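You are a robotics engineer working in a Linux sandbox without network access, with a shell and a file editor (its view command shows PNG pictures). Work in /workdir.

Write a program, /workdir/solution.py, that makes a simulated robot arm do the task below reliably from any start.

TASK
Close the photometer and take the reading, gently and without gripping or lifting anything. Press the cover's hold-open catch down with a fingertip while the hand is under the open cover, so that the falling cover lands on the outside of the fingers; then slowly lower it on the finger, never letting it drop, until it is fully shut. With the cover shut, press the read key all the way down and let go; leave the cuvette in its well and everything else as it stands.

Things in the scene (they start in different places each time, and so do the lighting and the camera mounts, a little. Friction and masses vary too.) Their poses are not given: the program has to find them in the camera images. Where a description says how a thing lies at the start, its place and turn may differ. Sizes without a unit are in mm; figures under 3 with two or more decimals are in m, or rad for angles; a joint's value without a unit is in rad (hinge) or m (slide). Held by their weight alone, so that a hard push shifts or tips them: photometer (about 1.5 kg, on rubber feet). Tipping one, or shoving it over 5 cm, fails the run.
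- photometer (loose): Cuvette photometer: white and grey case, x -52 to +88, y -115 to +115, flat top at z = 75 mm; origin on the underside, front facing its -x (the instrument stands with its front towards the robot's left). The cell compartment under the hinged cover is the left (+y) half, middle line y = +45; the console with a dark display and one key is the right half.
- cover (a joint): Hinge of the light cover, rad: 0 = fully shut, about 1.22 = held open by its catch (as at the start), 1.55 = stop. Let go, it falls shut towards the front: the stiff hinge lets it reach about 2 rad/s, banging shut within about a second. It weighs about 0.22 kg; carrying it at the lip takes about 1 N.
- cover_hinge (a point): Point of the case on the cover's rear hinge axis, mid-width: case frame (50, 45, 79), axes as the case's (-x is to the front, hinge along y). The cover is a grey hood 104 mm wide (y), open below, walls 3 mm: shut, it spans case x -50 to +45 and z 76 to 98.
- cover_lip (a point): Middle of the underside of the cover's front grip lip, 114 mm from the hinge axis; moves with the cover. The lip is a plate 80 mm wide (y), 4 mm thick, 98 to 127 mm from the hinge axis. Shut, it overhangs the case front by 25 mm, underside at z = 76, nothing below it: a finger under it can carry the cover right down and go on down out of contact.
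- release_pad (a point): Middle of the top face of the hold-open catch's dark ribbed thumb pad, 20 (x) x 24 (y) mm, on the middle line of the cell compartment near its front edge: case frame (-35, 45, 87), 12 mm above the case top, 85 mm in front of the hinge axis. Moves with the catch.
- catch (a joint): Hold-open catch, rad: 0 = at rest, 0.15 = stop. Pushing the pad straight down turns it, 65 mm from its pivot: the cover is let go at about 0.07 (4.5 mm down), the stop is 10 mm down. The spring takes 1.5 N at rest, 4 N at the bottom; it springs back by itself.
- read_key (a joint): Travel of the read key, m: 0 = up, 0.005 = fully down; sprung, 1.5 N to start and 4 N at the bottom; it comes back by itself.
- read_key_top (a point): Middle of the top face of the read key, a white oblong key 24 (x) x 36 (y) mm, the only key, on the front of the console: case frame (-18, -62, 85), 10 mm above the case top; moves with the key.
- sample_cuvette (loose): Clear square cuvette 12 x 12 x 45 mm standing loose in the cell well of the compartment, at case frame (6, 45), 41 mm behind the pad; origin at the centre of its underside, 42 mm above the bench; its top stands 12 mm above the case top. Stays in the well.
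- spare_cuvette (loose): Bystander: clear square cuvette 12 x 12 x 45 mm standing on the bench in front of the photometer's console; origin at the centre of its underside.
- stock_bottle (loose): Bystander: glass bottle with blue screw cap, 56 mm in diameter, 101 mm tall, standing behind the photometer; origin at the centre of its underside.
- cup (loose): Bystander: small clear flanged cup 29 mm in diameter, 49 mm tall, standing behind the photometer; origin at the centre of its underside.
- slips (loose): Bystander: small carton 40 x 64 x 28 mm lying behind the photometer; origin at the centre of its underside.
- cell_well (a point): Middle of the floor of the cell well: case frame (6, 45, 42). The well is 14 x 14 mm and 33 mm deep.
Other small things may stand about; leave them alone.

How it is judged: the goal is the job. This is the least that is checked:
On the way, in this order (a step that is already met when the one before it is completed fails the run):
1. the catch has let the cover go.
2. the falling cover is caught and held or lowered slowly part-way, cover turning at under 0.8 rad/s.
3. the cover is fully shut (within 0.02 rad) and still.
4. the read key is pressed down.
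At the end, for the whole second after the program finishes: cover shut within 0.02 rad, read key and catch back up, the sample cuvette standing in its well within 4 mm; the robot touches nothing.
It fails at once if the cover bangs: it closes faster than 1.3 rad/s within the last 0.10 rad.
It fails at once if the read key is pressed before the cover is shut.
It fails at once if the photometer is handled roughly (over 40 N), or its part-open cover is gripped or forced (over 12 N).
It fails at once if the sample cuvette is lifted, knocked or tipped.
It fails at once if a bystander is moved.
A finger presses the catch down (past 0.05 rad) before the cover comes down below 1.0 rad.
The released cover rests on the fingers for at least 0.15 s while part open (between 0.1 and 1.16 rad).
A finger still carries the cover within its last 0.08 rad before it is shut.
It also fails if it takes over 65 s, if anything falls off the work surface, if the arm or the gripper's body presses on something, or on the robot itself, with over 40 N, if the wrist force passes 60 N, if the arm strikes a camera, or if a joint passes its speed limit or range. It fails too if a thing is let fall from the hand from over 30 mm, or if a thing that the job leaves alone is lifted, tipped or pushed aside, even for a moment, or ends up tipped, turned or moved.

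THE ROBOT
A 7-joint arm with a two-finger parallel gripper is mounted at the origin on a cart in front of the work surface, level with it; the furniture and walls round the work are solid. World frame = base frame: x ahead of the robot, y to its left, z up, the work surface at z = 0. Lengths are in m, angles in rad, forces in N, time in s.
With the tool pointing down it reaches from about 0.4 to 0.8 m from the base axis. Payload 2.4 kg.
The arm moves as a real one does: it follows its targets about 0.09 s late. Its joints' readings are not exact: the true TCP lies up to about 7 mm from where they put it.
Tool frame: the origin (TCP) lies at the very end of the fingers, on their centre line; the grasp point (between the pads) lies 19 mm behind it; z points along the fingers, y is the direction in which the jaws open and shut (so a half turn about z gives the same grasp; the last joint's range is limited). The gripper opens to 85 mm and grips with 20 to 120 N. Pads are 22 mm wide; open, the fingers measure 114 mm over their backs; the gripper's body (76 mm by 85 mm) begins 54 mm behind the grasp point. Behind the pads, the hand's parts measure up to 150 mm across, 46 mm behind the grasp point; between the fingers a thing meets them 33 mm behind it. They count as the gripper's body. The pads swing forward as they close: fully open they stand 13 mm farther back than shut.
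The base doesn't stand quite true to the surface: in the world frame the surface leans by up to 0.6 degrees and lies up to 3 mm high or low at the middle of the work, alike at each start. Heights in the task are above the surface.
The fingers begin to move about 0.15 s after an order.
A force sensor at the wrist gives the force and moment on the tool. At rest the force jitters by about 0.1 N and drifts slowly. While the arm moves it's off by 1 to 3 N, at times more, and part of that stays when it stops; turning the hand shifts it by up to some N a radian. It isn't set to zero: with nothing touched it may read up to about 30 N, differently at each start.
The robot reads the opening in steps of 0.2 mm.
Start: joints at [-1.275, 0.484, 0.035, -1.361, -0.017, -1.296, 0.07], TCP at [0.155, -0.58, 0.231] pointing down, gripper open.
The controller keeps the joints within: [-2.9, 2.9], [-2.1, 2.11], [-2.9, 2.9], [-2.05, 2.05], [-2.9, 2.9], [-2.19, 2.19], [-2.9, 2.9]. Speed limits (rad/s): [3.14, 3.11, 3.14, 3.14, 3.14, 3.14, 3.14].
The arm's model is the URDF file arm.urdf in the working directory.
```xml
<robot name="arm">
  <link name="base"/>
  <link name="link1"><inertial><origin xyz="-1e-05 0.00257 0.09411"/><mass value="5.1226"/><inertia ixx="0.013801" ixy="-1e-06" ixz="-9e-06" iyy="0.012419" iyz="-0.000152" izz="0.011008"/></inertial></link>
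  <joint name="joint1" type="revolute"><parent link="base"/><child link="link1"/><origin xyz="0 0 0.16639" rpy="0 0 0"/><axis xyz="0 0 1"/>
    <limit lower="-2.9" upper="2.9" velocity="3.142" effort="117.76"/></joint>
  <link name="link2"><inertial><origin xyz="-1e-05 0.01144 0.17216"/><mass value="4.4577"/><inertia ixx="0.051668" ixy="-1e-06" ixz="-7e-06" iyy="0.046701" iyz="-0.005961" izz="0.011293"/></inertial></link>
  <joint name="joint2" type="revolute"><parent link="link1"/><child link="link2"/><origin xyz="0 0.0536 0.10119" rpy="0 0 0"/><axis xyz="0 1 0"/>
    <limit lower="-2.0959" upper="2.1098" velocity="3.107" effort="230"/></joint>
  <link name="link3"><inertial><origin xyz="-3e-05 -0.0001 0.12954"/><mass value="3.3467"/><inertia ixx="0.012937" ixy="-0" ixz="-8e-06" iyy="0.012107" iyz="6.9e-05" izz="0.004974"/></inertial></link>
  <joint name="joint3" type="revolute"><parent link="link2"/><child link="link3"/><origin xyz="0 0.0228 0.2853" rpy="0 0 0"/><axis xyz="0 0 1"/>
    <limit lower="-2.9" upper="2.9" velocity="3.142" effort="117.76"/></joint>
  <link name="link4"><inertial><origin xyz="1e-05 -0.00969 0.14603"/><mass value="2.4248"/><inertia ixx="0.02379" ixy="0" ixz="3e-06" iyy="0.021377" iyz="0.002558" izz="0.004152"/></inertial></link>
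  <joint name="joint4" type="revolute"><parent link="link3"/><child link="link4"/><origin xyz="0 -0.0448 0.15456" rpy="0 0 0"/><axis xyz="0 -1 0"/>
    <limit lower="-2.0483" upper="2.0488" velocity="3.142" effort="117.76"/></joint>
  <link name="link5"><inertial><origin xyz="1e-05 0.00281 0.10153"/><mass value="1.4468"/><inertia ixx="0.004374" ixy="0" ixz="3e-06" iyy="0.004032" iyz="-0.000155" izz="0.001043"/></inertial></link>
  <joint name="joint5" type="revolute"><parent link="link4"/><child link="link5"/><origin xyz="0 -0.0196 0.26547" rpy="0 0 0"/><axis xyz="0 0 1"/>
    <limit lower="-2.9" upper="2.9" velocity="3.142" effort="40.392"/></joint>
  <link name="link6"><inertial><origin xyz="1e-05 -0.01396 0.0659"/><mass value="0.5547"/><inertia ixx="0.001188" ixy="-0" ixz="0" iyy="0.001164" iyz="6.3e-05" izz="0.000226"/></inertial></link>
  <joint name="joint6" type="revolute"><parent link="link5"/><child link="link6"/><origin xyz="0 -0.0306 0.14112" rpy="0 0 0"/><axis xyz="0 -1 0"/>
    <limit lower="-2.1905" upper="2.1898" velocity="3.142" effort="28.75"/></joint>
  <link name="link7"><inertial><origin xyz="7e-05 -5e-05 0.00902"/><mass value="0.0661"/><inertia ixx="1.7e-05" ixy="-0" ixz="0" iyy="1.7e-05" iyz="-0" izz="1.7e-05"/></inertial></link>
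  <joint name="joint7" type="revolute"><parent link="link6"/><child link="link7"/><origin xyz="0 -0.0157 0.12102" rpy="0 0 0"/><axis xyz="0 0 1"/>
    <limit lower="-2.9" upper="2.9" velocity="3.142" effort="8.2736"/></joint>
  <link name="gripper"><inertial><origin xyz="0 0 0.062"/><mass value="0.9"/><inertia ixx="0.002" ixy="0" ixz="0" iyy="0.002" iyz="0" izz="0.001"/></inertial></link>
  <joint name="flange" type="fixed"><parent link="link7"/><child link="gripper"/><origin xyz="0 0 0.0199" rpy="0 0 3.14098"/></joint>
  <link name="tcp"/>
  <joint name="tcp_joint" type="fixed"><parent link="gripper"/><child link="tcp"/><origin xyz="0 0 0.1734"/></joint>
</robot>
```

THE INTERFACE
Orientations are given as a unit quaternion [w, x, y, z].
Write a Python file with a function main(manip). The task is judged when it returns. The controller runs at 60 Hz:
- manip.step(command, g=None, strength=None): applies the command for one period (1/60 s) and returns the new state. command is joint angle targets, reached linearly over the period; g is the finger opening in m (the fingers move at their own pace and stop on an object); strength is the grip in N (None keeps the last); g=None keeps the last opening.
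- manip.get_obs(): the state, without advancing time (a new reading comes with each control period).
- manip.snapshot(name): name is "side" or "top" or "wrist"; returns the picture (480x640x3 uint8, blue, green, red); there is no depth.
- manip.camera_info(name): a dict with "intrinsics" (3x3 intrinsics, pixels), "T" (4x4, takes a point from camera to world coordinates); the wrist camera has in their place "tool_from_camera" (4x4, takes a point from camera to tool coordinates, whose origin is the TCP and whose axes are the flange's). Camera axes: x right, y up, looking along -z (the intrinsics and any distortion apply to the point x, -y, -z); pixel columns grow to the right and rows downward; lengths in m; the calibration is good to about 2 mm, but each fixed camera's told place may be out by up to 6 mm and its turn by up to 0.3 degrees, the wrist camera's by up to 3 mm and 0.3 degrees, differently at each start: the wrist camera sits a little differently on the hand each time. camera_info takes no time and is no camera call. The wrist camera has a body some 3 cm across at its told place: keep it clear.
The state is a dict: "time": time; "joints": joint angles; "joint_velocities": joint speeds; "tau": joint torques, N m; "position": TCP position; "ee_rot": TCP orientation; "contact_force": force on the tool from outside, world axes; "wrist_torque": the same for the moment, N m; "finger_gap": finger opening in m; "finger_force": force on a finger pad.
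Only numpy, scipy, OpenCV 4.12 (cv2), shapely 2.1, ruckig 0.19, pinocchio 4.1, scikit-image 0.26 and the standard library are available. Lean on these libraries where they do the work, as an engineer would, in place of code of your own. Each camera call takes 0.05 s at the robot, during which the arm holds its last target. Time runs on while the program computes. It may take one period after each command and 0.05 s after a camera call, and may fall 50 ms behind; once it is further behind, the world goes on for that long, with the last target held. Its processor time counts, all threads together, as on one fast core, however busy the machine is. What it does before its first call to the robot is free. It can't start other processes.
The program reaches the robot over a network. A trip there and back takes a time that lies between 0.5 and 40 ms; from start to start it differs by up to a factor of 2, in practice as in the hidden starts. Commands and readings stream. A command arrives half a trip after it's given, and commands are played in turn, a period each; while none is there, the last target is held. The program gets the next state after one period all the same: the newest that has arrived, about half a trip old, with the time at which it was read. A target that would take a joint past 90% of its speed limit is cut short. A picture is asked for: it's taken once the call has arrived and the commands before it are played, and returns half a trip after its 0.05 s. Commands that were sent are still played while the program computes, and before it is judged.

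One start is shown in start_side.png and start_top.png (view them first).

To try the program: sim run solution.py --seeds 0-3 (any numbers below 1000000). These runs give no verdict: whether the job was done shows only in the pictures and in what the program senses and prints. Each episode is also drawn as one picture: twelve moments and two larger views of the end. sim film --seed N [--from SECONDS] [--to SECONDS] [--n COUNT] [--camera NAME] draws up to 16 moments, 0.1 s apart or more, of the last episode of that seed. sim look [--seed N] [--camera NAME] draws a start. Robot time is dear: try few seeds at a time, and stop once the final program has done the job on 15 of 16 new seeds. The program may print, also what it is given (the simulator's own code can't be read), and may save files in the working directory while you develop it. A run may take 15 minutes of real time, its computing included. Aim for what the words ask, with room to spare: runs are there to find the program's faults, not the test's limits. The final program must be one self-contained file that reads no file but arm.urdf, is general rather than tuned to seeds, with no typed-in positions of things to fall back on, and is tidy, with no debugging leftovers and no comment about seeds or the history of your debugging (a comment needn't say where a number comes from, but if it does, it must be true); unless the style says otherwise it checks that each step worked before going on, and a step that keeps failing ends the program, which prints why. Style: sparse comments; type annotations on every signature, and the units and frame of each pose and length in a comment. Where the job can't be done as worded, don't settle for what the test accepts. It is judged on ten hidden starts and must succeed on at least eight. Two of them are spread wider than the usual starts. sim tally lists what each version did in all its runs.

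View /workdir/start_side.png

View /workdir/start_top.png

```bash
cd /workdir; ls -la; sim --help; sim run --help; sim look --help; sim film --help; nproc; cat arm.urdf | head -5
```

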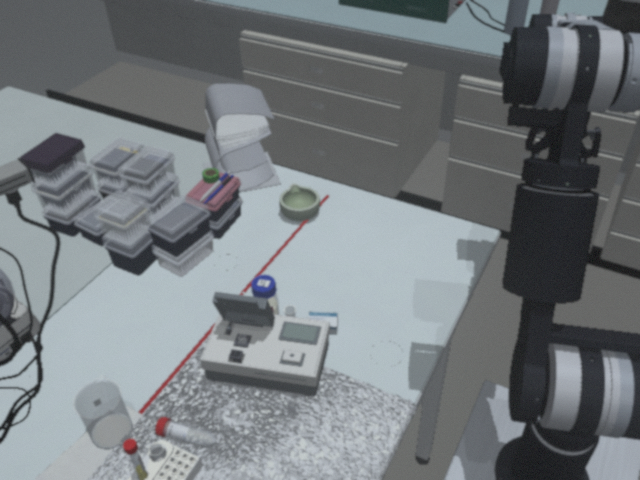

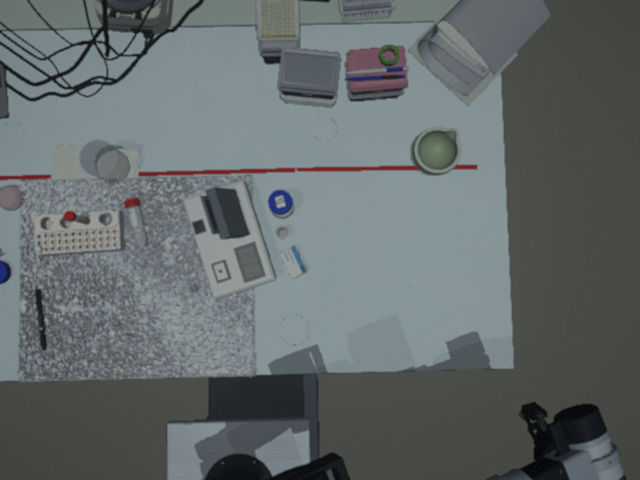

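```text
total 876
drwxr-xr-x  3 agent agent   4096 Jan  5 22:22 .
drwxr-xr-x 23 root  root    4096 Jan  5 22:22 ..
-rw-r--r--  1 agent agent   3470 Jan  1  1970 arm.urdf
drwxr-xr-x  2 agent agent   4096 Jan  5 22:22 pics
-rw-r--r--  1 agent agent 463139 Jan  1  1970 start_side.png
-rw-r--r--  1 agent agent 411209 Jan  1  1970 start_top.png
usage: sim [-h] {run,look,film,tally} ...

positional arguments:
  {run,look,film,tally}

options:
  -h, --help            show this help message and exit
usage: sim run [-h] [--seeds SEEDS] [--film] program

positional arguments:
  program

options:
  -h, --help     show this help message and exit
  --seeds SEEDS
  --film
usage: sim look [-h] [--seed SEED] [--camera CAMERA]

options:
  -h, --help       show this help message and exit
  --seed SEED
  --camera CAMERA
usage: sim film [-h] [--seed SEED] [--from START] [--to STOP] [--n N]
                [--camera CAMERA]

options:
  -h, --help       show this help message and exit
  --seed SEED
  --from START
  --to STOP
  --n N
  --camera CAMERA
4
<robot name="arm">
  <link name="base"/>
  <link name="link1"><inertial><origin xyz="-1e-05 0.00257 0.09411"/><mass value="5.1226"/><inertia ixx="0.013801" ixy="-1e-06" ixz="-9e-06" iyy="0.012419" iyz="-0.000152" izz="0.011008"/></inertial></link>
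  <joint name="joint1" type="revolute"><parent link="base"/><child link="link1"/><origin xyz="0 0 0.16639" rpy="0 0 0"/><axis xyz="0 0 1"/>
    <limit lower="-2.9" upper="2.9" velocity="3.142" effort="117.76"/></joint>
```

```bash
cd /workdir; mkdir -p dev; cat > dev/grab.py <<'E'
import numpy as np, cv2, pickle, os, glob
def main(manip):
    n=len(glob.glob('dev/g_*.pkl'))
    d={}
    for c in ['side','top','wrist']:
        d[c]=(manip.snapshot(c),manip.camera_info(c))
        print(c,d[c][1])
    d['obs']=manip.get_obs(); print(d['obs'])
    pickle.dump(d,open('dev/g_%d.pkl'%int(abs(d['top'][1]['T'][0][3])*1e6),'wb'))
E
sim run dev/grab.py --seeds 0-1; ls dev pics; for s in 2 3 4; do sim look --seed $s; done; sim look --seed 2 --camera wrist
```

```text
seed 0: ran (1.47 s)
  peaks (forces smoothed over 0.04 s; joint_speed as a share of its limit): {'wrist_N': 0.02, 'joint_speed': 0.0}
  printed:
    side {'intrinsics': array([[620.16130588,   0.        , 324.7383711 ],
           [  0.        , 620.16130588, 248.34751636],
           [  0.        ,   0.        ,   1.        ]]), 'T': array([[-0.87436585,  0.31660457, -0.36775794,  0.05844158],
           [-0.48519922, -0.58307988,  0.65161305,  0.65092523],
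           [-0.00812858,  0.74818407,  0.66344143,  1.01155789],
           [ 0.        ,  0.        ,  0.        ,  1.        ]])}
    top {'intrinsics': array([[629.33135965,   0.        , 320.92960595],
           [  0.        , 629.33135965, 241.10660833],
           [  0.        ,   0.        ,   1.        ]]), 'T': array([[ 2.67372428e-03,  9.96277397e-01, -8.61637923e-02,
             4.54251919e-01],
           [-9.99995890e-01,  2.57458369e-03, -1.26171037e-03,
            -1.87799623e-01],
           [-1.03517763e-03,  8.61668116e-02,  9.96280186e-01,
             1.44121748e+00],
           [ 0.00000000e+00,  0.00000000e+00,  0.00000000e+00,
             1.00000000e+00]])}
    wrist {'intrinsics': array([[480.80060405,   0.        , 323.06029159],
           [  0.        , 480.80060405, 233.36678042],
           [  0.        ,   0.        ,   1.        ]]), 'tool_from_camera': array([[-2.55320647e-05,  9.65051190e-01,  2.62061442e-01,
             6.61862829e-02],
           [ 9.99999863e-01,  1.61810558e-04, -4.98445745e-04,
            -1.65094339e-02],
           [-5.23429968e-04,  2.62061393e-01, -9.65051062e-01,
            -1.43390936e-01],
           [ 0.00000000e+00,  0.00000000e+00,  0.00000000e+00,
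             1.00000000e+00]])}
    {'time': 0.175, 'joints': array([-1.27530822,  0.48450482,  0.03536682, -1.36186068, -0.01701256,
           -1.29649685,  0.07009705]), 'joint_velocities': array([-0.00040166,  0.00053827,  0.0001456 ,  0.00050082, -0.00120127,
           -0.00013889, -0.00085642]), 'tau': array([ 1.11482784e-01, -3.93388326e+01, -1.44782326e+00,  1.42077808e+01,
           -5.93917633e-01, -6.56516389e-04, -7.14451555e-02]), 'position': array([ 0.15523997, -0.57916833,  0.23091448]), 'ee_rot': array([-3.09697618e-04,  7.93391224e-01, -6.08711858e-01, -3.78773944e-04]), 'contact_force': array([ 2.41908767,  4.67774211, -7.69871962]), 'wrist_torque': array([0.15559071, 0.00263076, 0.04160595]), 'finger_force': 0.0, 'finger_gap': 0.085293}
seed 1: ran (1.48 s)
  peaks (forces smoothed over 0.04 s; joint_speed as a share of its limit): {'wrist_N': 0.02, 'joint_speed': 0.0}
  printed:
    side {'intrinsics': array([[620.16130588,   0.        , 324.7383711 ],
           [  0.        , 620.16130588, 248.34751636],
           [  0.        ,   0.        ,   1.        ]]), 'T': array([[-0.88349892,  0.31518674, -0.34653568,  0.07614242],
           [-0.46842789, -0.59797947,  0.65038132,  0.65585352],
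           [-0.00222965,  0.73693817,  0.67595648,  1.03468373],
           [ 0.        ,  0.        ,  0.        ,  1.        ]])}
    top {'intrinsics': array([[629.33135965,   0.        , 320.92960595],
           [  0.        , 629.33135965, 241.10660833],
           [  0.        ,   0.        ,   1.        ]]), 'T': array([[-0.01925903,  0.99791448, -0.06160998,  0.45400513],
           [-0.99981104, -0.01905958,  0.00382344, -0.19847793],
           [ 0.00264121,  0.06167197,  0.99809298,  1.43670573],
           [ 0.        ,  0.        ,  0.        ,  1.        ]])}
    wrist {'intrinsics': array([[480.80060405,   0.        , 323.06029159],
           [  0.        , 480.80060405, 233.36678042],
           [  0.        ,   0.        ,   1.        ]]), 'tool_from_camera': array([[-2.55320647e-05,  9.65051190e-01,  2.62061442e-01,
             6.61860447e-02],
           [ 9.99999863e-01,  1.61810558e-04, -4.98445745e-04,
            -1.65070515e-02],
           [-5.23429968e-04,  2.62061393e-01, -9.65051062e-01,
            -1.43391312e-01],
           [ 0.00000000e+00,  0.00000000e+00,  0.00000000e+00,
             1.00000000e+00]])}
    {'time': 0.1833, 'joints': array([-1.27530648,  0.48450626,  0.03536464, -1.36186184, -0.01701365,
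           -1.29649901,  0.07009966]), 'joint_velocities': array([-0.0003209 ,  0.00050107,  0.00088759,  0.00147974, -0.00052199,
           -0.00143989, -0.00032375]), 'tau': array([ 1.27241317e-01, -3.93183458e+01, -1.50865041e+00,  1.42306632e+01,
           -6.13543796e-01, -4.01536467e-02, -7.96957912e-03]), 'position': array([ 0.15523909, -0.57916719,  0.2309133 ]), 'ee_rot': array([-3.10187101e-04,  7.93390467e-01, -6.08712843e-01, -3.81331053e-04]), 'contact_force': array([ 0.72774933, -4.35243449, -1.96043145]), 'wrist_torque': array([0.00366396, 0.00058328, 0.01774449]), 'finger_force': 0.0, 'finger_gap': 0.085293}
2 run
dev:
g_454005.pkl
g_454251.pkl
grab.py

pics:
picture: /workdir/pics/look_1.png
picture: /workdir/pics/look_2.png
picture: /workdir/pics/look_3.png
picture: /workdir/pics/look_4.png
```

View /workdir/pics/look_1.png

View /workdir/pics/look_2.png

View /workdir/pics/look_3.png

View /workdir/pics/look_4.png

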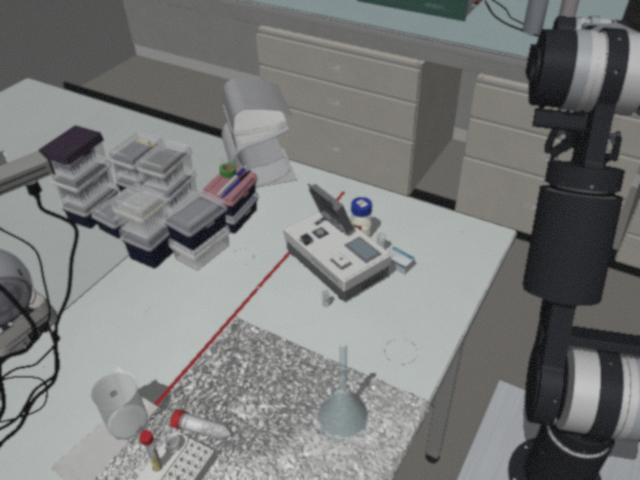

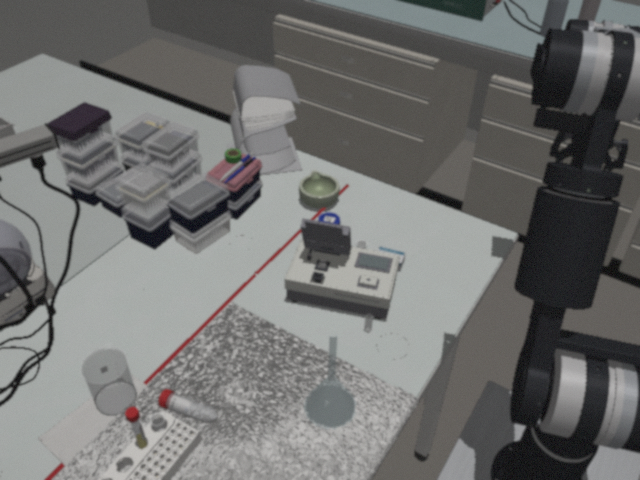

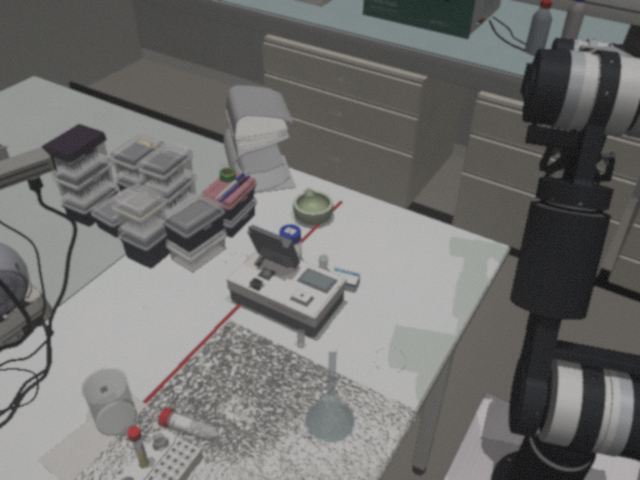

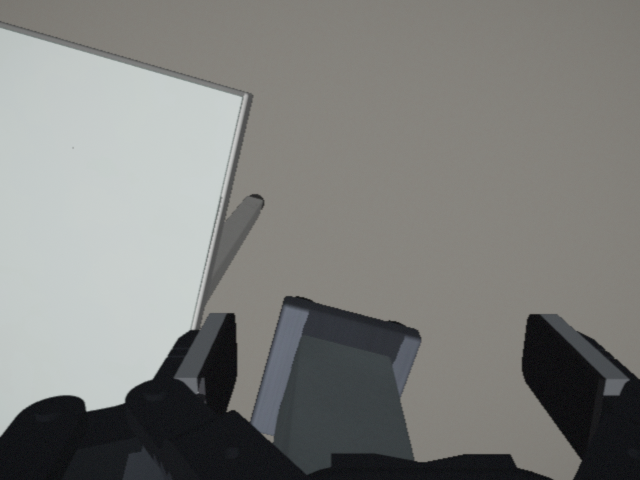

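```bash
cd /workdir; cat > dev/lib.py <<'E'
import numpy as np, cv2, pickle, pinocchio as pin
from scipy.spatial.transform import Rotation as Rot
M=pin.buildModelFromUrdf('arm.urdf'); D=M.createData(); F=M.getFrameId('tcp')
def fk(q):
    pin.framesForwardKinematics(M,D,np.asarray(q)); return D.oMf[F].homogeneous.copy()
def ik(T,q,n=100):
    q=np.array(q)
    for i in range(n):
        C=fk(q); e=np.r_[T[:3,3]-C[:3,3],pin.log3(T[:3,:3]@C[:3,:3].T)]
        if np.linalg.norm(e)<1e-6: break
        J=pin.computeFrameJacobian(M,D,q,F,pin.LOCAL_WORLD_ALIGNED)
        dq=J.T@np.linalg.solve(J@J.T+1e-4*np.eye(6),e); q+=dq*min(1,.2/np.abs(dq).max())
        q=np.clip(q,M.lowerPositionLimit+.08,M.upperPositionLimit-.08)
    return q,np.linalg.norm(e)
def pose(p,z,x):
    z=np.array(z,float);z/=np.linalg.norm(z);x=np.array(x,float);x-=z*(x@z);x/=np.linalg.norm(x)
    T=np.eye(4);T[:3,:3]=np.c_[x,np.cross(z,x),z];T[:3,3]=p;return T
def movej(m,q0,q1,g=None,v=1.0):
    n=int(60*max(0.8,1.6*np.abs(q1-q0).max()/v))
    for i in range(n+25):
        u=min(1,(i+1)/n);s=u**3*(10-15*u+6*u*u);m.step(q0+s*(q1-q0),g)
    return q1
def unproj(info,uv,z):
    K=info['intrinsics'];T=info['T'];d=T[:3,:3]@(np.linalg.solve(K,[uv[0],uv[1],1])*[1,-1,-1]);return T[:3,3]+d*(z-T[2,3])/d[2]
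E
cat > dev/t.py <<'E'
exec(open('dev/lib.py').read())
d=pickle.load(open('dev/g_454251.pkl','rb'));e=pickle.load(open('dev/g_454005.pkl','rb'))
cv2.imwrite('dev/a.png',np.vstack([np.hstack([d['top'][0],e['top'][0]]),np.hstack([cv2.resize(d['top'][0][170:310,140:327],(640,480),interpolation=cv2.INTER_CUBIC),e['side'][0]])]))
print(unproj(d['top'][1],(198,227),.087),unproj(d['top'][1],(221,271),.085))
for uv in [(510,370),(500,20),(0,380),(0,30),(70,217),(135,205)]: print(unproj(d['top'][1],uv,0))
T=d['side'][1]['T'];p=T[:3,3]-T[:3,2]*.36;print(p)
q=np.array([0,.484,0,-1.36,0,-1.3,0])
for x in [T[:3,2],T[:3,0],-T[:3,0],-T[:3,2]]:
  print(ik(pose(p+T[:3,1]*.06,T[:3,1],x),[1,-.3,0,-1.5,0,1,0],300))
for x in [T[:3,2],T[:3,1],-T[:3,1],-T[:3,2]]:
  print(ik(pose(p-T[:3,0]*.06,-T[:3,0],x),[1.7,-.3,0,-1.5,1,1,0],300))
E
python3 dev/t.py
```

View /workdir/dev/a.png

```text
[0.6013322  0.08007836 0.087     ] [0.50634126 0.02904916 0.085     ]
[ 0.28788229 -0.61366137  0.        ]
[ 1.10595707 -0.6089533   0.        ]
[0.26240848 0.53743918 0.        ]
[1.07882421 0.57551962 0.        ]
[0.63322708 0.39312487 0.        ]
[0.6615325  0.24389508 0.        ]
[0.19083444 0.41634453 0.77271897]
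(array([ 1.77807968,  0.5862984 , -0.61535671, -1.1912796 ,  0.9531619 ,
        2.1098    , -2.05791438]), np.float64(9.8154345688492e-07))
(array([ 1.77807967,  0.58629839, -0.61535668, -1.19127961,  0.95316188,
        2.1098    , -0.48711806]), np.float64(9.90690614500155e-07))
(array([ 1.77807972,  0.58629844, -0.6153568 , -1.19127959,  0.95316197,
        2.1098    ,  2.65447463]), np.float64(9.462359064643019e-07))
(array([ 1.77807967,  0.58629839, -0.61535668, -1.19127961,  0.95316188,
        2.1098    ,  1.08367827]), np.float64(9.915352175253873e-07))
(array([ 1.63251671, -0.24554361, -0.01161969, -1.51568983,  1.7039629 ,
        1.13305918, -2.74460695]), np.float64(2.0159282505466636e-08))
(array([ 1.68472215, -0.23903182, -0.04783183, -1.50918442,  1.68985038,
        1.14662867, -1.17150239]), np.float64(5.9153956993471505e-08))
(array([ 1.7983906 , -0.22628801, -0.12761887, -1.49512494,  1.66110059,
        1.17541253,  1.97438764]), np.float64(2.2171431325567998e-08))
(array([ 1.76621023, -0.2296995 , -0.10491739, -1.4990844 ,  1.66898411,
        1.16735416,  0.40246758]), np.float64(6.281373454192318e-09))
```

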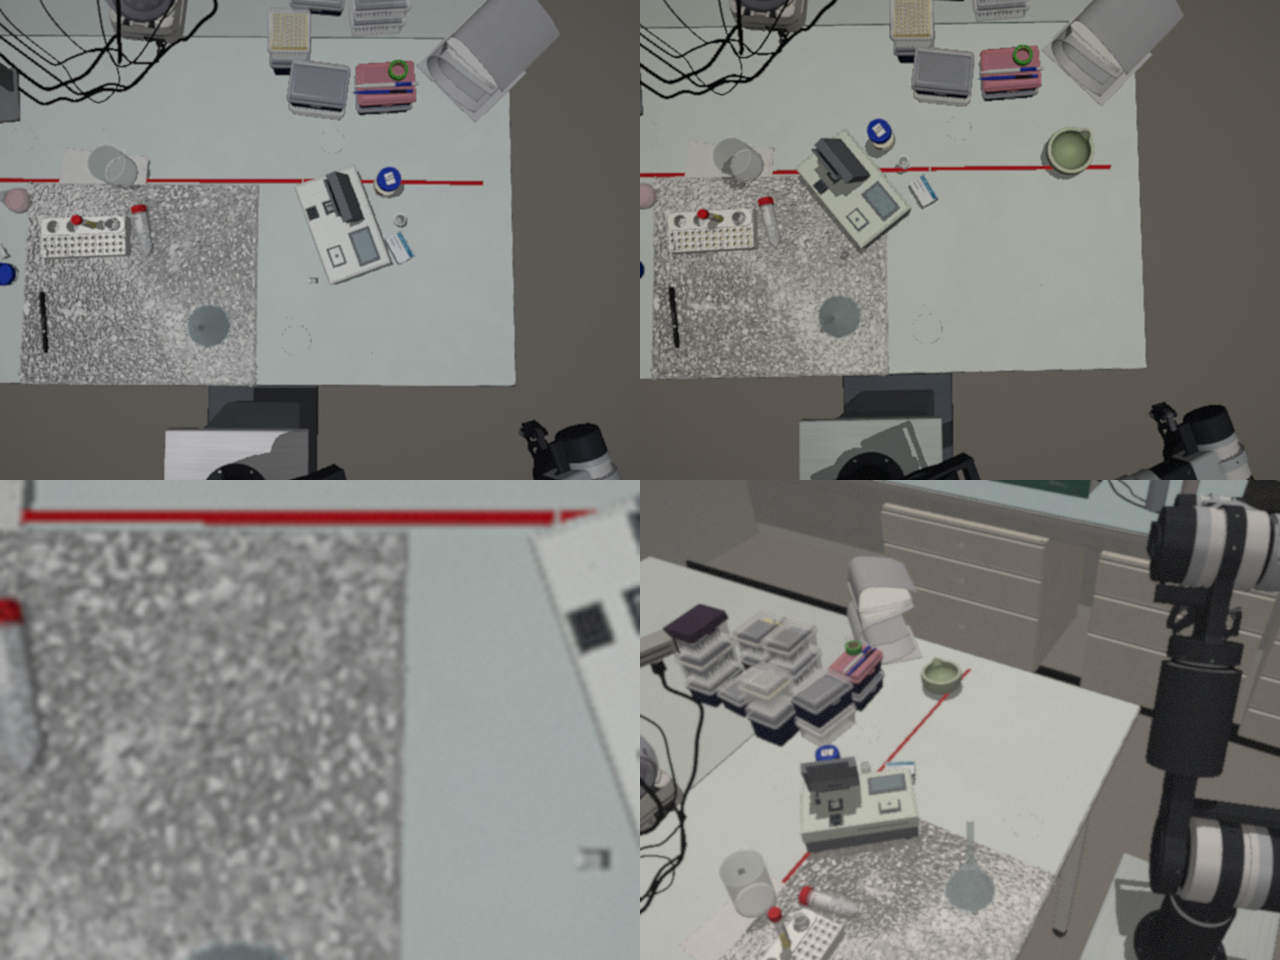

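```bash
cd /workdir; cat dev/lib.py > dev/survey.py; cat >> dev/survey.py <<'E'
def main(m):
    out={}
    def snap(n,c):
        out[n]=(m.snapshot(c),m.camera_info(c),m.get_obs())
    snap('top','top');snap('side','side')
    info=m.camera_info('top')
    pad=unproj(info,(312.5,213),.087);key=unproj(info,(336,256),.085)
    d=key-pad;yaw=np.arctan2(d[1],d[0])-np.arctan2(-107,17);R=Rot.from_euler('z',yaw).as_matrix()
    C=np.eye(4);C[:3,:3]=R;C[:3,3]=pad-R@[-.035,.045,.087];print(C,yaw,np.linalg.norm(d));out['C']=C
    q=m.get_obs()['joints']
    q=movej(m,q,np.array([-1.2,-.23,0,-1.5,0,-1.3,0]),0.)
    q=movej(m,q,np.array([1.68,-.24,-.05,-1.51,1.69,1.147,-1.17]),0.);snap('g1','side');snap('w0','wrist')
    q=movej(m,q,q+[0,0,0,0,0,0,1.571],0.);snap('g2','side')
    q=movej(m,q,np.array([0,0,0,-1.5,0,-1.5,1.0]),0.)
    for n,(p,th) in enumerate([((-.04,0,.26),90),((-.09,.0,.2),60),((-.1,.02,.16),45),((-.065,.045,.12),45)]):
        th=np.radians(th)
        q1,e=ik(C@pose(p,[np.cos(th),0,-np.sin(th)],[1,0,1]),q);print(q1,e)
        q=movej(m,q,q1,v=.6);snap('v%d'%n,'wrist');snap('s%d'%n,'side')
    pickle.dump(out,open('dev/survey.pkl','wb'))
E
sim run dev/survey.py --seeds 0; python3 -c "
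import pickle,cv2,numpy as np
o=pickle.load(open('dev/survey.pkl','rb'))
g=lambda a:np.hstack([o[k][0] for k in a])
cv2.imwrite('dev/a.png',np.vstack([g(['g1','g2']),g(['w0','s3'])]))
cv2.imwrite('dev/b.png',np.vstack([g(['v0','v1']),g(['v2','v3'])]))"
```

View /workdir/dev/a.png

View /workdir/dev/b.png

```text
seed 0: ran (22.73 s)
  peaks (forces smoothed over 0.04 s; joint_speed as a share of its limit): {'wrist_N': 1.7, 'joint_speed': 0.39}
  printed:
    [[ 3.37154626e-01  9.41449286e-01  0.00000000e+00  6.01930212e-01]
     [-9.41449286e-01  3.37154626e-01 -0.00000000e+00 -2.15766089e-01]
     [-0.00000000e+00  0.00000000e+00  1.00000000e+00 -2.77555756e-17]
     [ 0.00000000e+00  0.00000000e+00  0.00000000e+00  1.00000000e+00]] -1.226903405572184 0.10622950408866533
    [-0.21155408  0.51863314 -0.04255896 -1.24221359  0.02147639 -1.38117851
      0.9749456 ] 5.151657400099906e-08
    [ 0.31108004  0.45739817 -0.29582171 -1.71220623 -0.48463254 -0.89073256
      1.57159845] 5.82359099372599e-09
    [ 0.54848201  0.63952873 -0.44757734 -1.79144325 -0.76568944 -0.78817335
      1.98604019] 2.9564487517476563e-07
    [ 0.46430666  0.7541008  -0.43310875 -1.72158896 -0.77972928 -0.71315361
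      1.99245739] 4.0099133816396156e-08
seed 0 drawn, picture: /workdir/pics/film_3_0.png
1 run
```

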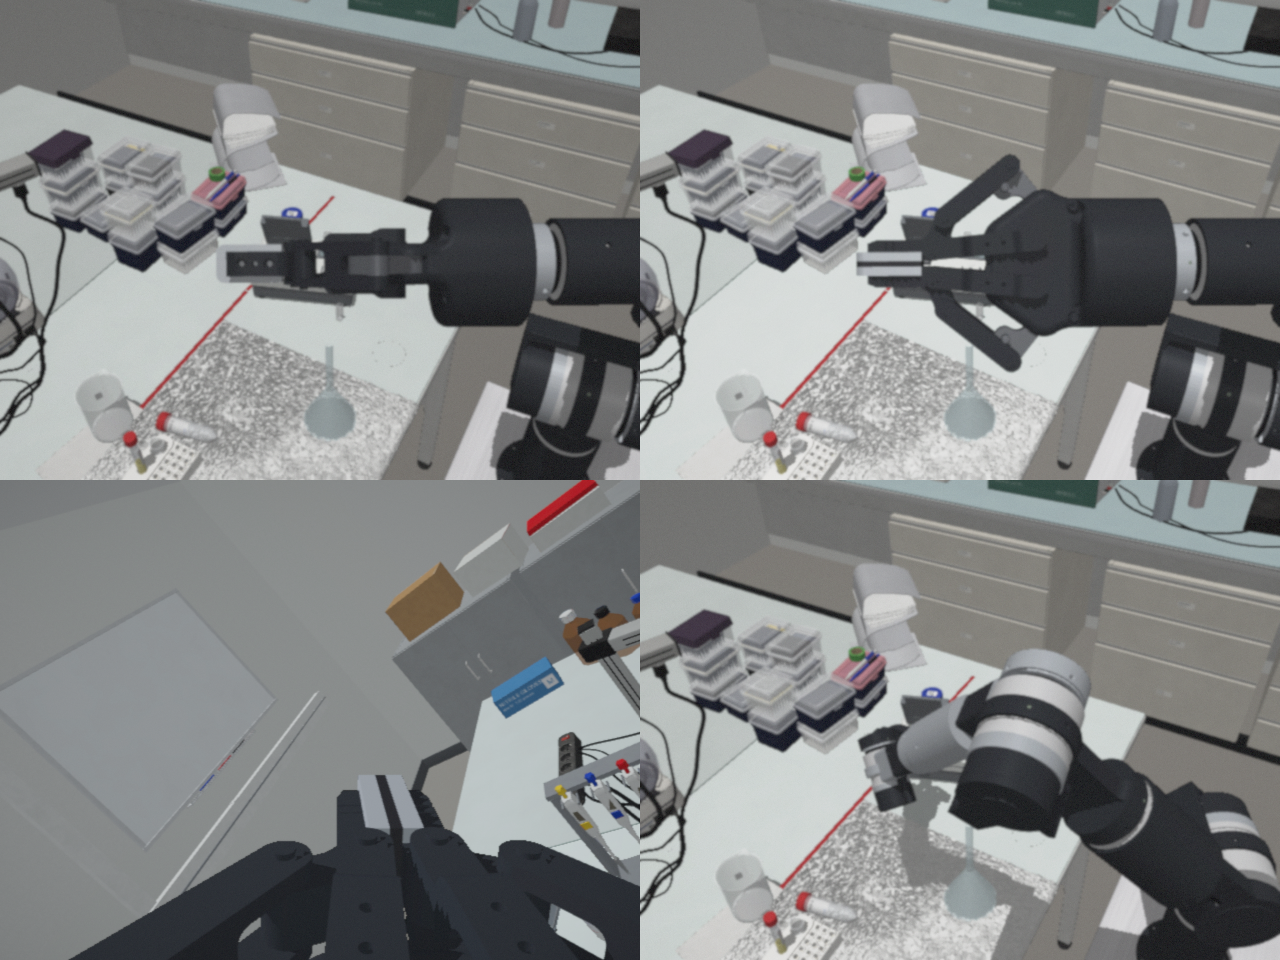

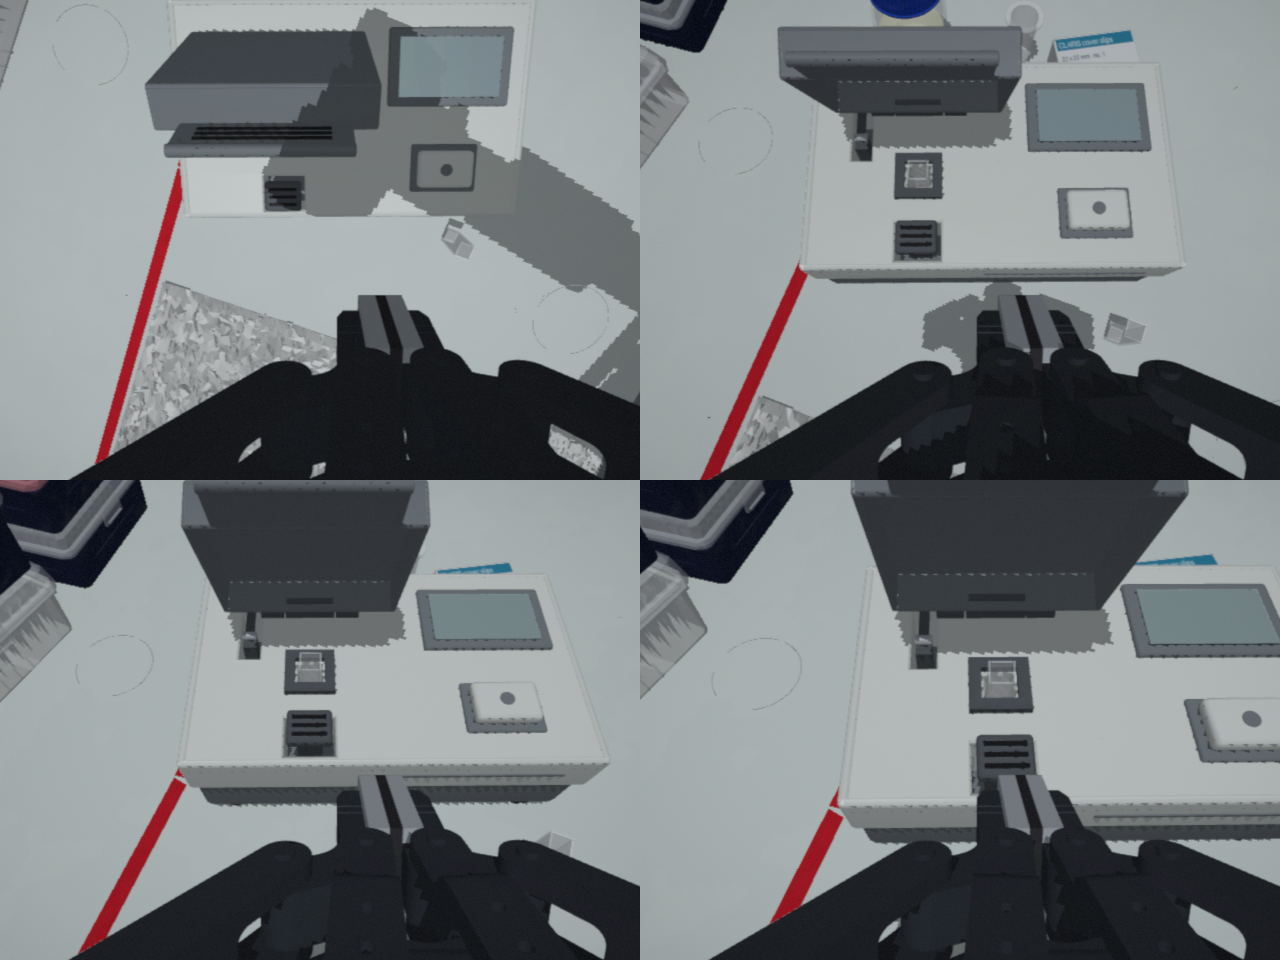

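```bash
cd /workdir; cat >> dev/lib.py <<'E'
def tool(o):
    T=np.eye(4);T[:3,:3]=Rot.from_quat(np.roll(o['ee_rot'],-1)).as_matrix();T[:3,3]=o['position'];return T
def camT(s): return s[1]['T'] if 'T' in s[1] else tool(s[2])@s[1]['tool_from_camera']
def proj(K,T,P):
    c=(P-T[:3,3])@T[:3,:3]*[1,-1,-1];u=c@K.T;return u[...,:2]/u[...,2:]
def rect(s,Fr,o,a,b,ra,rb,sc,gam=1,grid=10,Tc=None):
    A,B=np.meshgrid(np.arange(ra[0],ra[1],np.sign(ra[1]-ra[0])/sc),np.arange(rb[0],rb[1],np.sign(rb[1]-rb[0])/sc))
    P=(np.array(o)+A[...,None]*a+B[...,None]*b)/1000@Fr[:3,:3].T+Fr[:3,3]
    u=proj(s[1]['intrinsics'],camT(s) if Tc is None else Tc,P).astype(np.float32)
    im=cv2.remap(s[0],u[...,0],u[...,1],cv2.INTER_CUBIC);im=(255*(im/255)**gam).astype(np.uint8);g=im.copy()
    for v in range(min(ra),max(ra),grid):
        x=int(abs(v-ra[0])*sc);cv2.line(g,(x,0),(x,9999),(0,0,255));cv2.putText(im,str(v),(x,10),0,.35,(255,0,0))
    for v in range(min(rb),max(rb),grid):
        x=int(abs(v-rb[0])*sc);cv2.line(g,(0,x),(9999,x),(0,0,255));cv2.putText(im,str(v),(0,x),0,.35,(255,0,0))
    return cv2.addWeighted(im,.75,g,.25,0)
E
cat > dev/t.py <<'E'
exec(open('dev/lib.py').read())
o=pickle.load(open('dev/survey.pkl','rb'));X,Y,Z=np.eye(3)
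a=rect(o['g1'],tool(o['g1'][2]),[0,0,0],Z,X,(-120,10),(-40,40),8,.5)
b=rect(o['g2'],tool(o['g2'][2]),[0,0,0],Z,Y,(-120,10),(-70,20),8,.5)
cv2.imwrite('dev/a.png',np.vstack([a,b]))
cv2.imwrite('dev/b.png',rect(o['v1'],o['C'],[0,0,75],Y,X,(130,-130),(100,-70),5,.8))
for k in o:
  if k!='C':print(k,o[k][2]['contact_force'],o[k][2]['finger_gap'],o[k][2]['finger_force'])
E
python3 dev/t.py
```

View /workdir/dev/a.png

View /workdir/dev/b.png

View /workdir/pics/film_3_0.png

```text
top [ 2.43772928  4.63739217 -7.69999814] 0.085293 0.0
side [ 2.47510712  4.62755146 -7.74321038] 0.085293 0.0
g1 [ 1.24522983  4.47181007 -8.32257459] 0.0 0.0
w0 [ 1.20803427  4.297206   -8.49527922] 0.0 0.0
g2 [ 1.73640014  3.23576225 -5.08702511] 0.0 0.0
v0 [ 2.05644902  4.82558705 -7.68072725] 0.0 0.0
s0 [ 2.11098568  4.87474385 -7.66581899] 0.0 0.0
v1 [ 2.47402973  4.18586233 -8.71230231] 0.0 0.0
s1 [ 2.48660399  4.15675625 -8.83412339] 0.0 0.0
v2 [ 2.47073613  3.96647566 -8.98316605] 0.0 0.0
s2 [ 2.42596396  3.93288521 -9.03229931] 0.0 0.0
v3 [ 2.35079273  4.04119154 -9.02138678] 0.0 0.0
s3 [ 2.39158659  3.94689444 -9.21629877] 0.0 0.0
```

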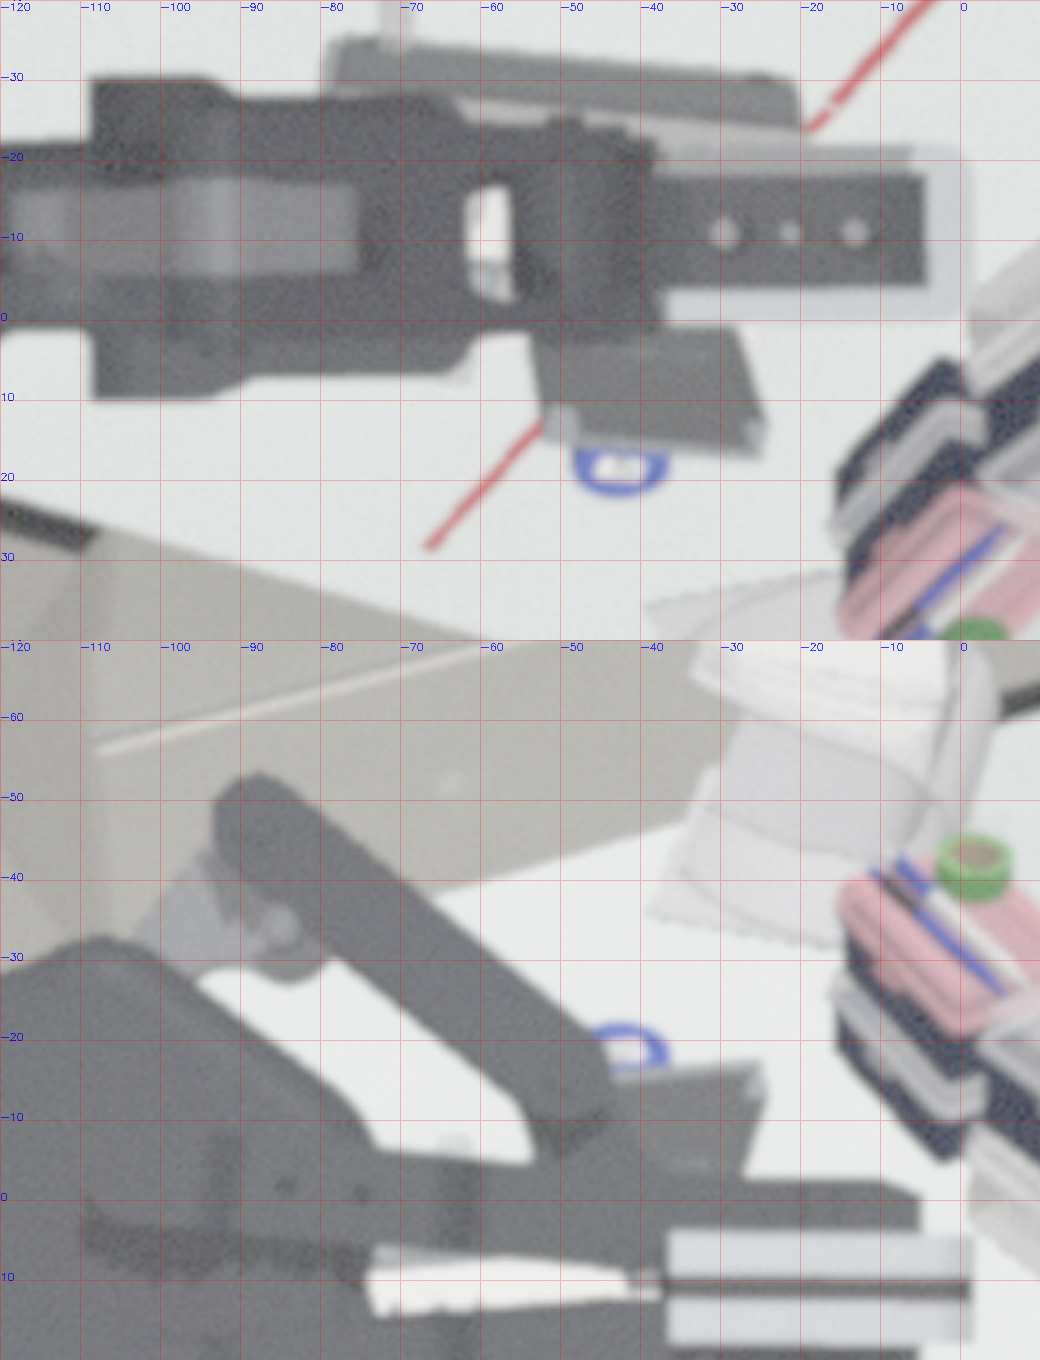

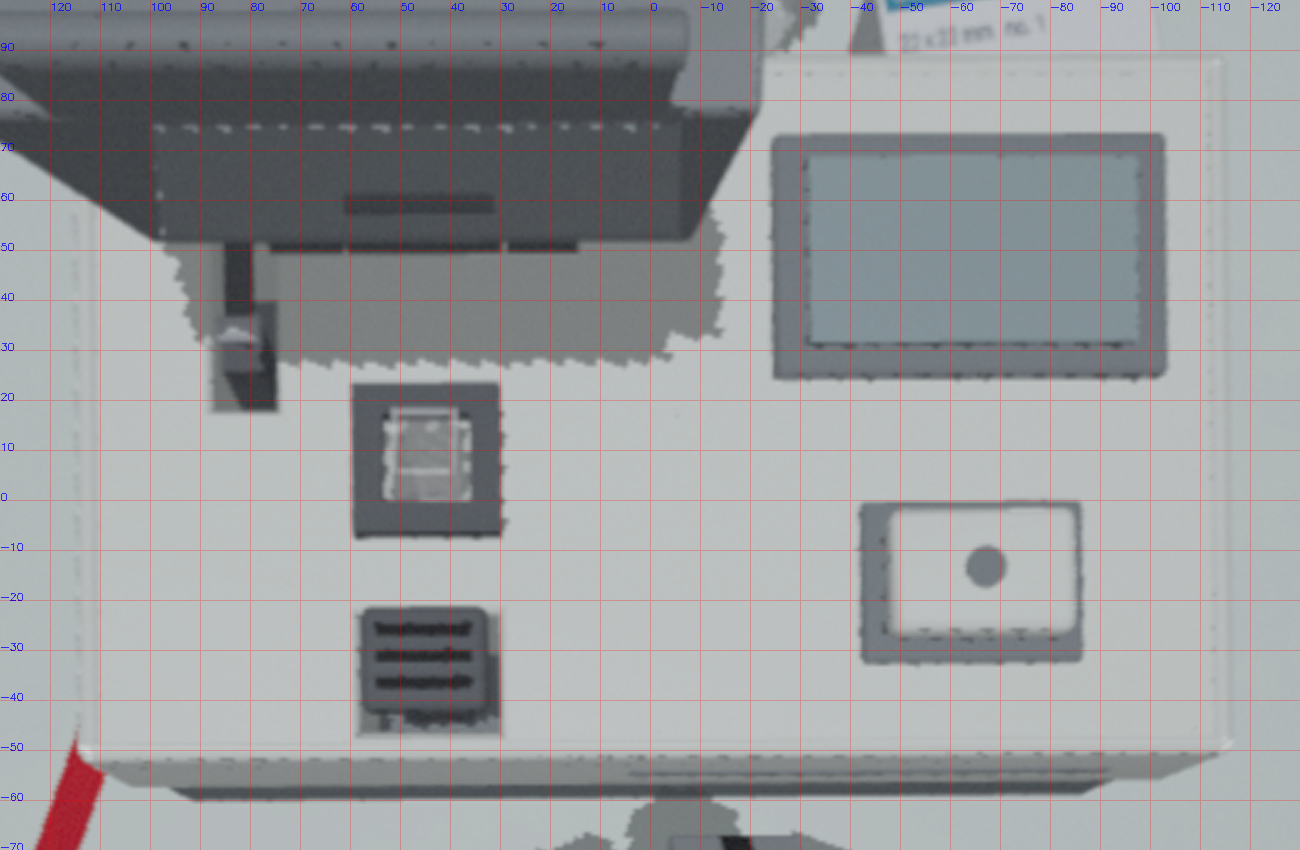

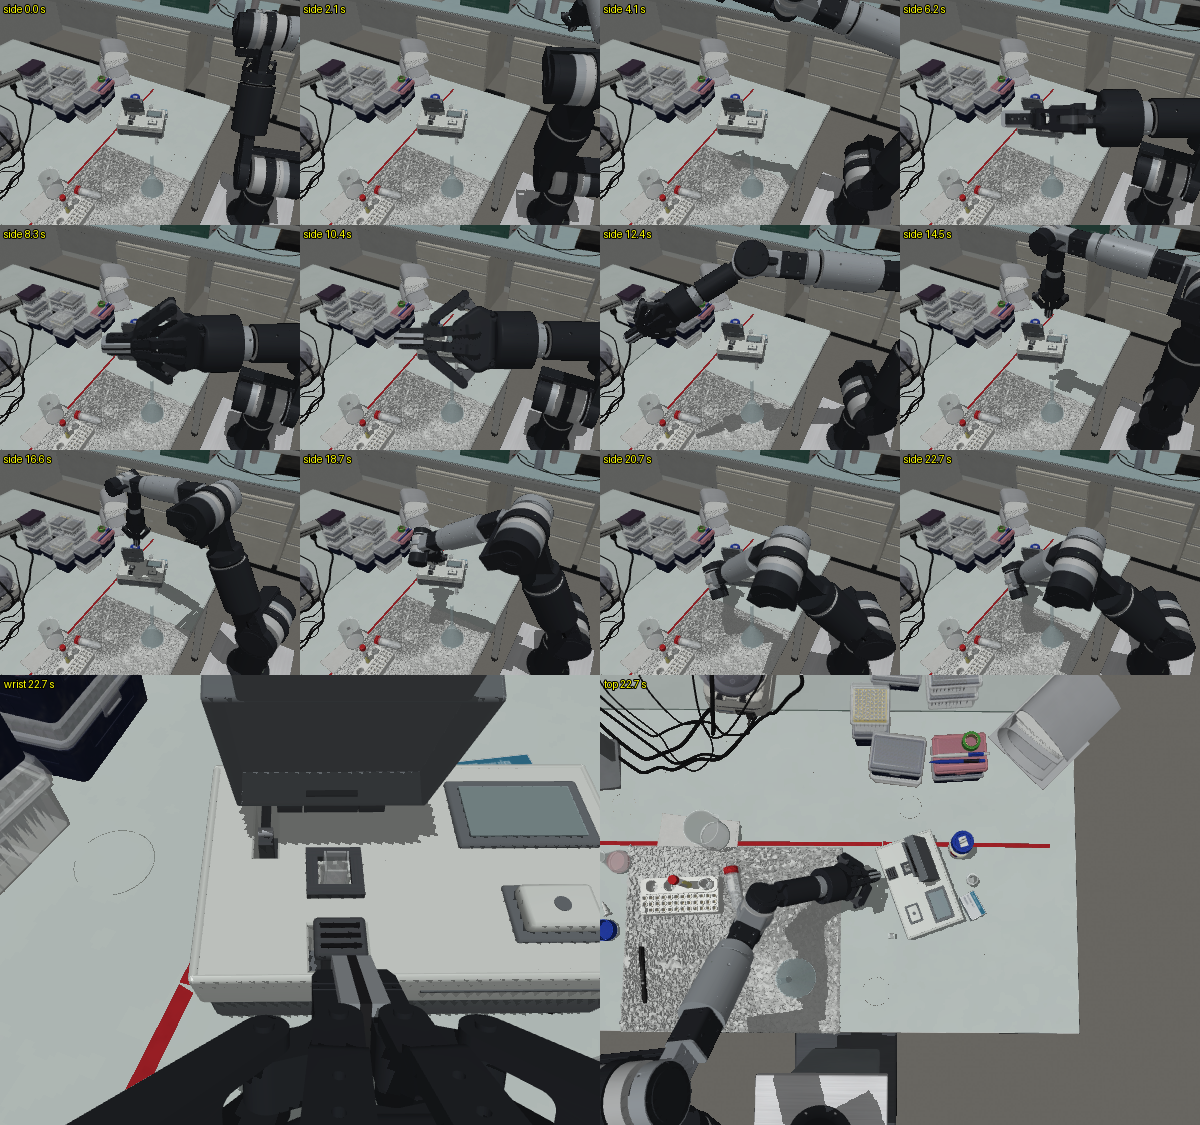

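```bash
cd /workdir; mkdir -p dev/tops; for s in $(seq 2 25); do p=$(sim look --seed $s --camera top | awk '{print $2}'); cp $p dev/tops/$s.png; done; python3 -c "
import cv2,numpy as np
im=[cv2.putText(cv2.imread('dev/tops/%d.png'%s)[90:390,90:450].copy(),str(s),(5,20),0,.7,(0,0,255),2) for s in range(2,26)]
cv2.imwrite('dev/a.png',np.vstack([np.hstack(im[i:i+4]) for i in range(0,24,4)]))"
cat > dev/t.py <<'E'
exec(open('dev/lib.py').read())
o=pickle.load(open('dev/survey.pkl','rb'))
for z in [.12,.14,.16,.18]: print(unproj(o['top'][1],(200,328),z),unproj(o['side'][1],(329,347),z))
E
python3 dev/t.py
```

View /workdir/dev/a.png

```text
[0.38621229 0.0652571  0.12      ] [0.41321831 0.01039051 0.12      ]
[0.38724225 0.06142644 0.14      ] [0.40525973 0.0247594  0.14      ]
[0.3882722  0.05759578 0.16      ] [0.39730115 0.03912828 0.16      ]
[0.38930215 0.05376513 0.18      ] [0.38934257 0.05349717 0.18      ]
```

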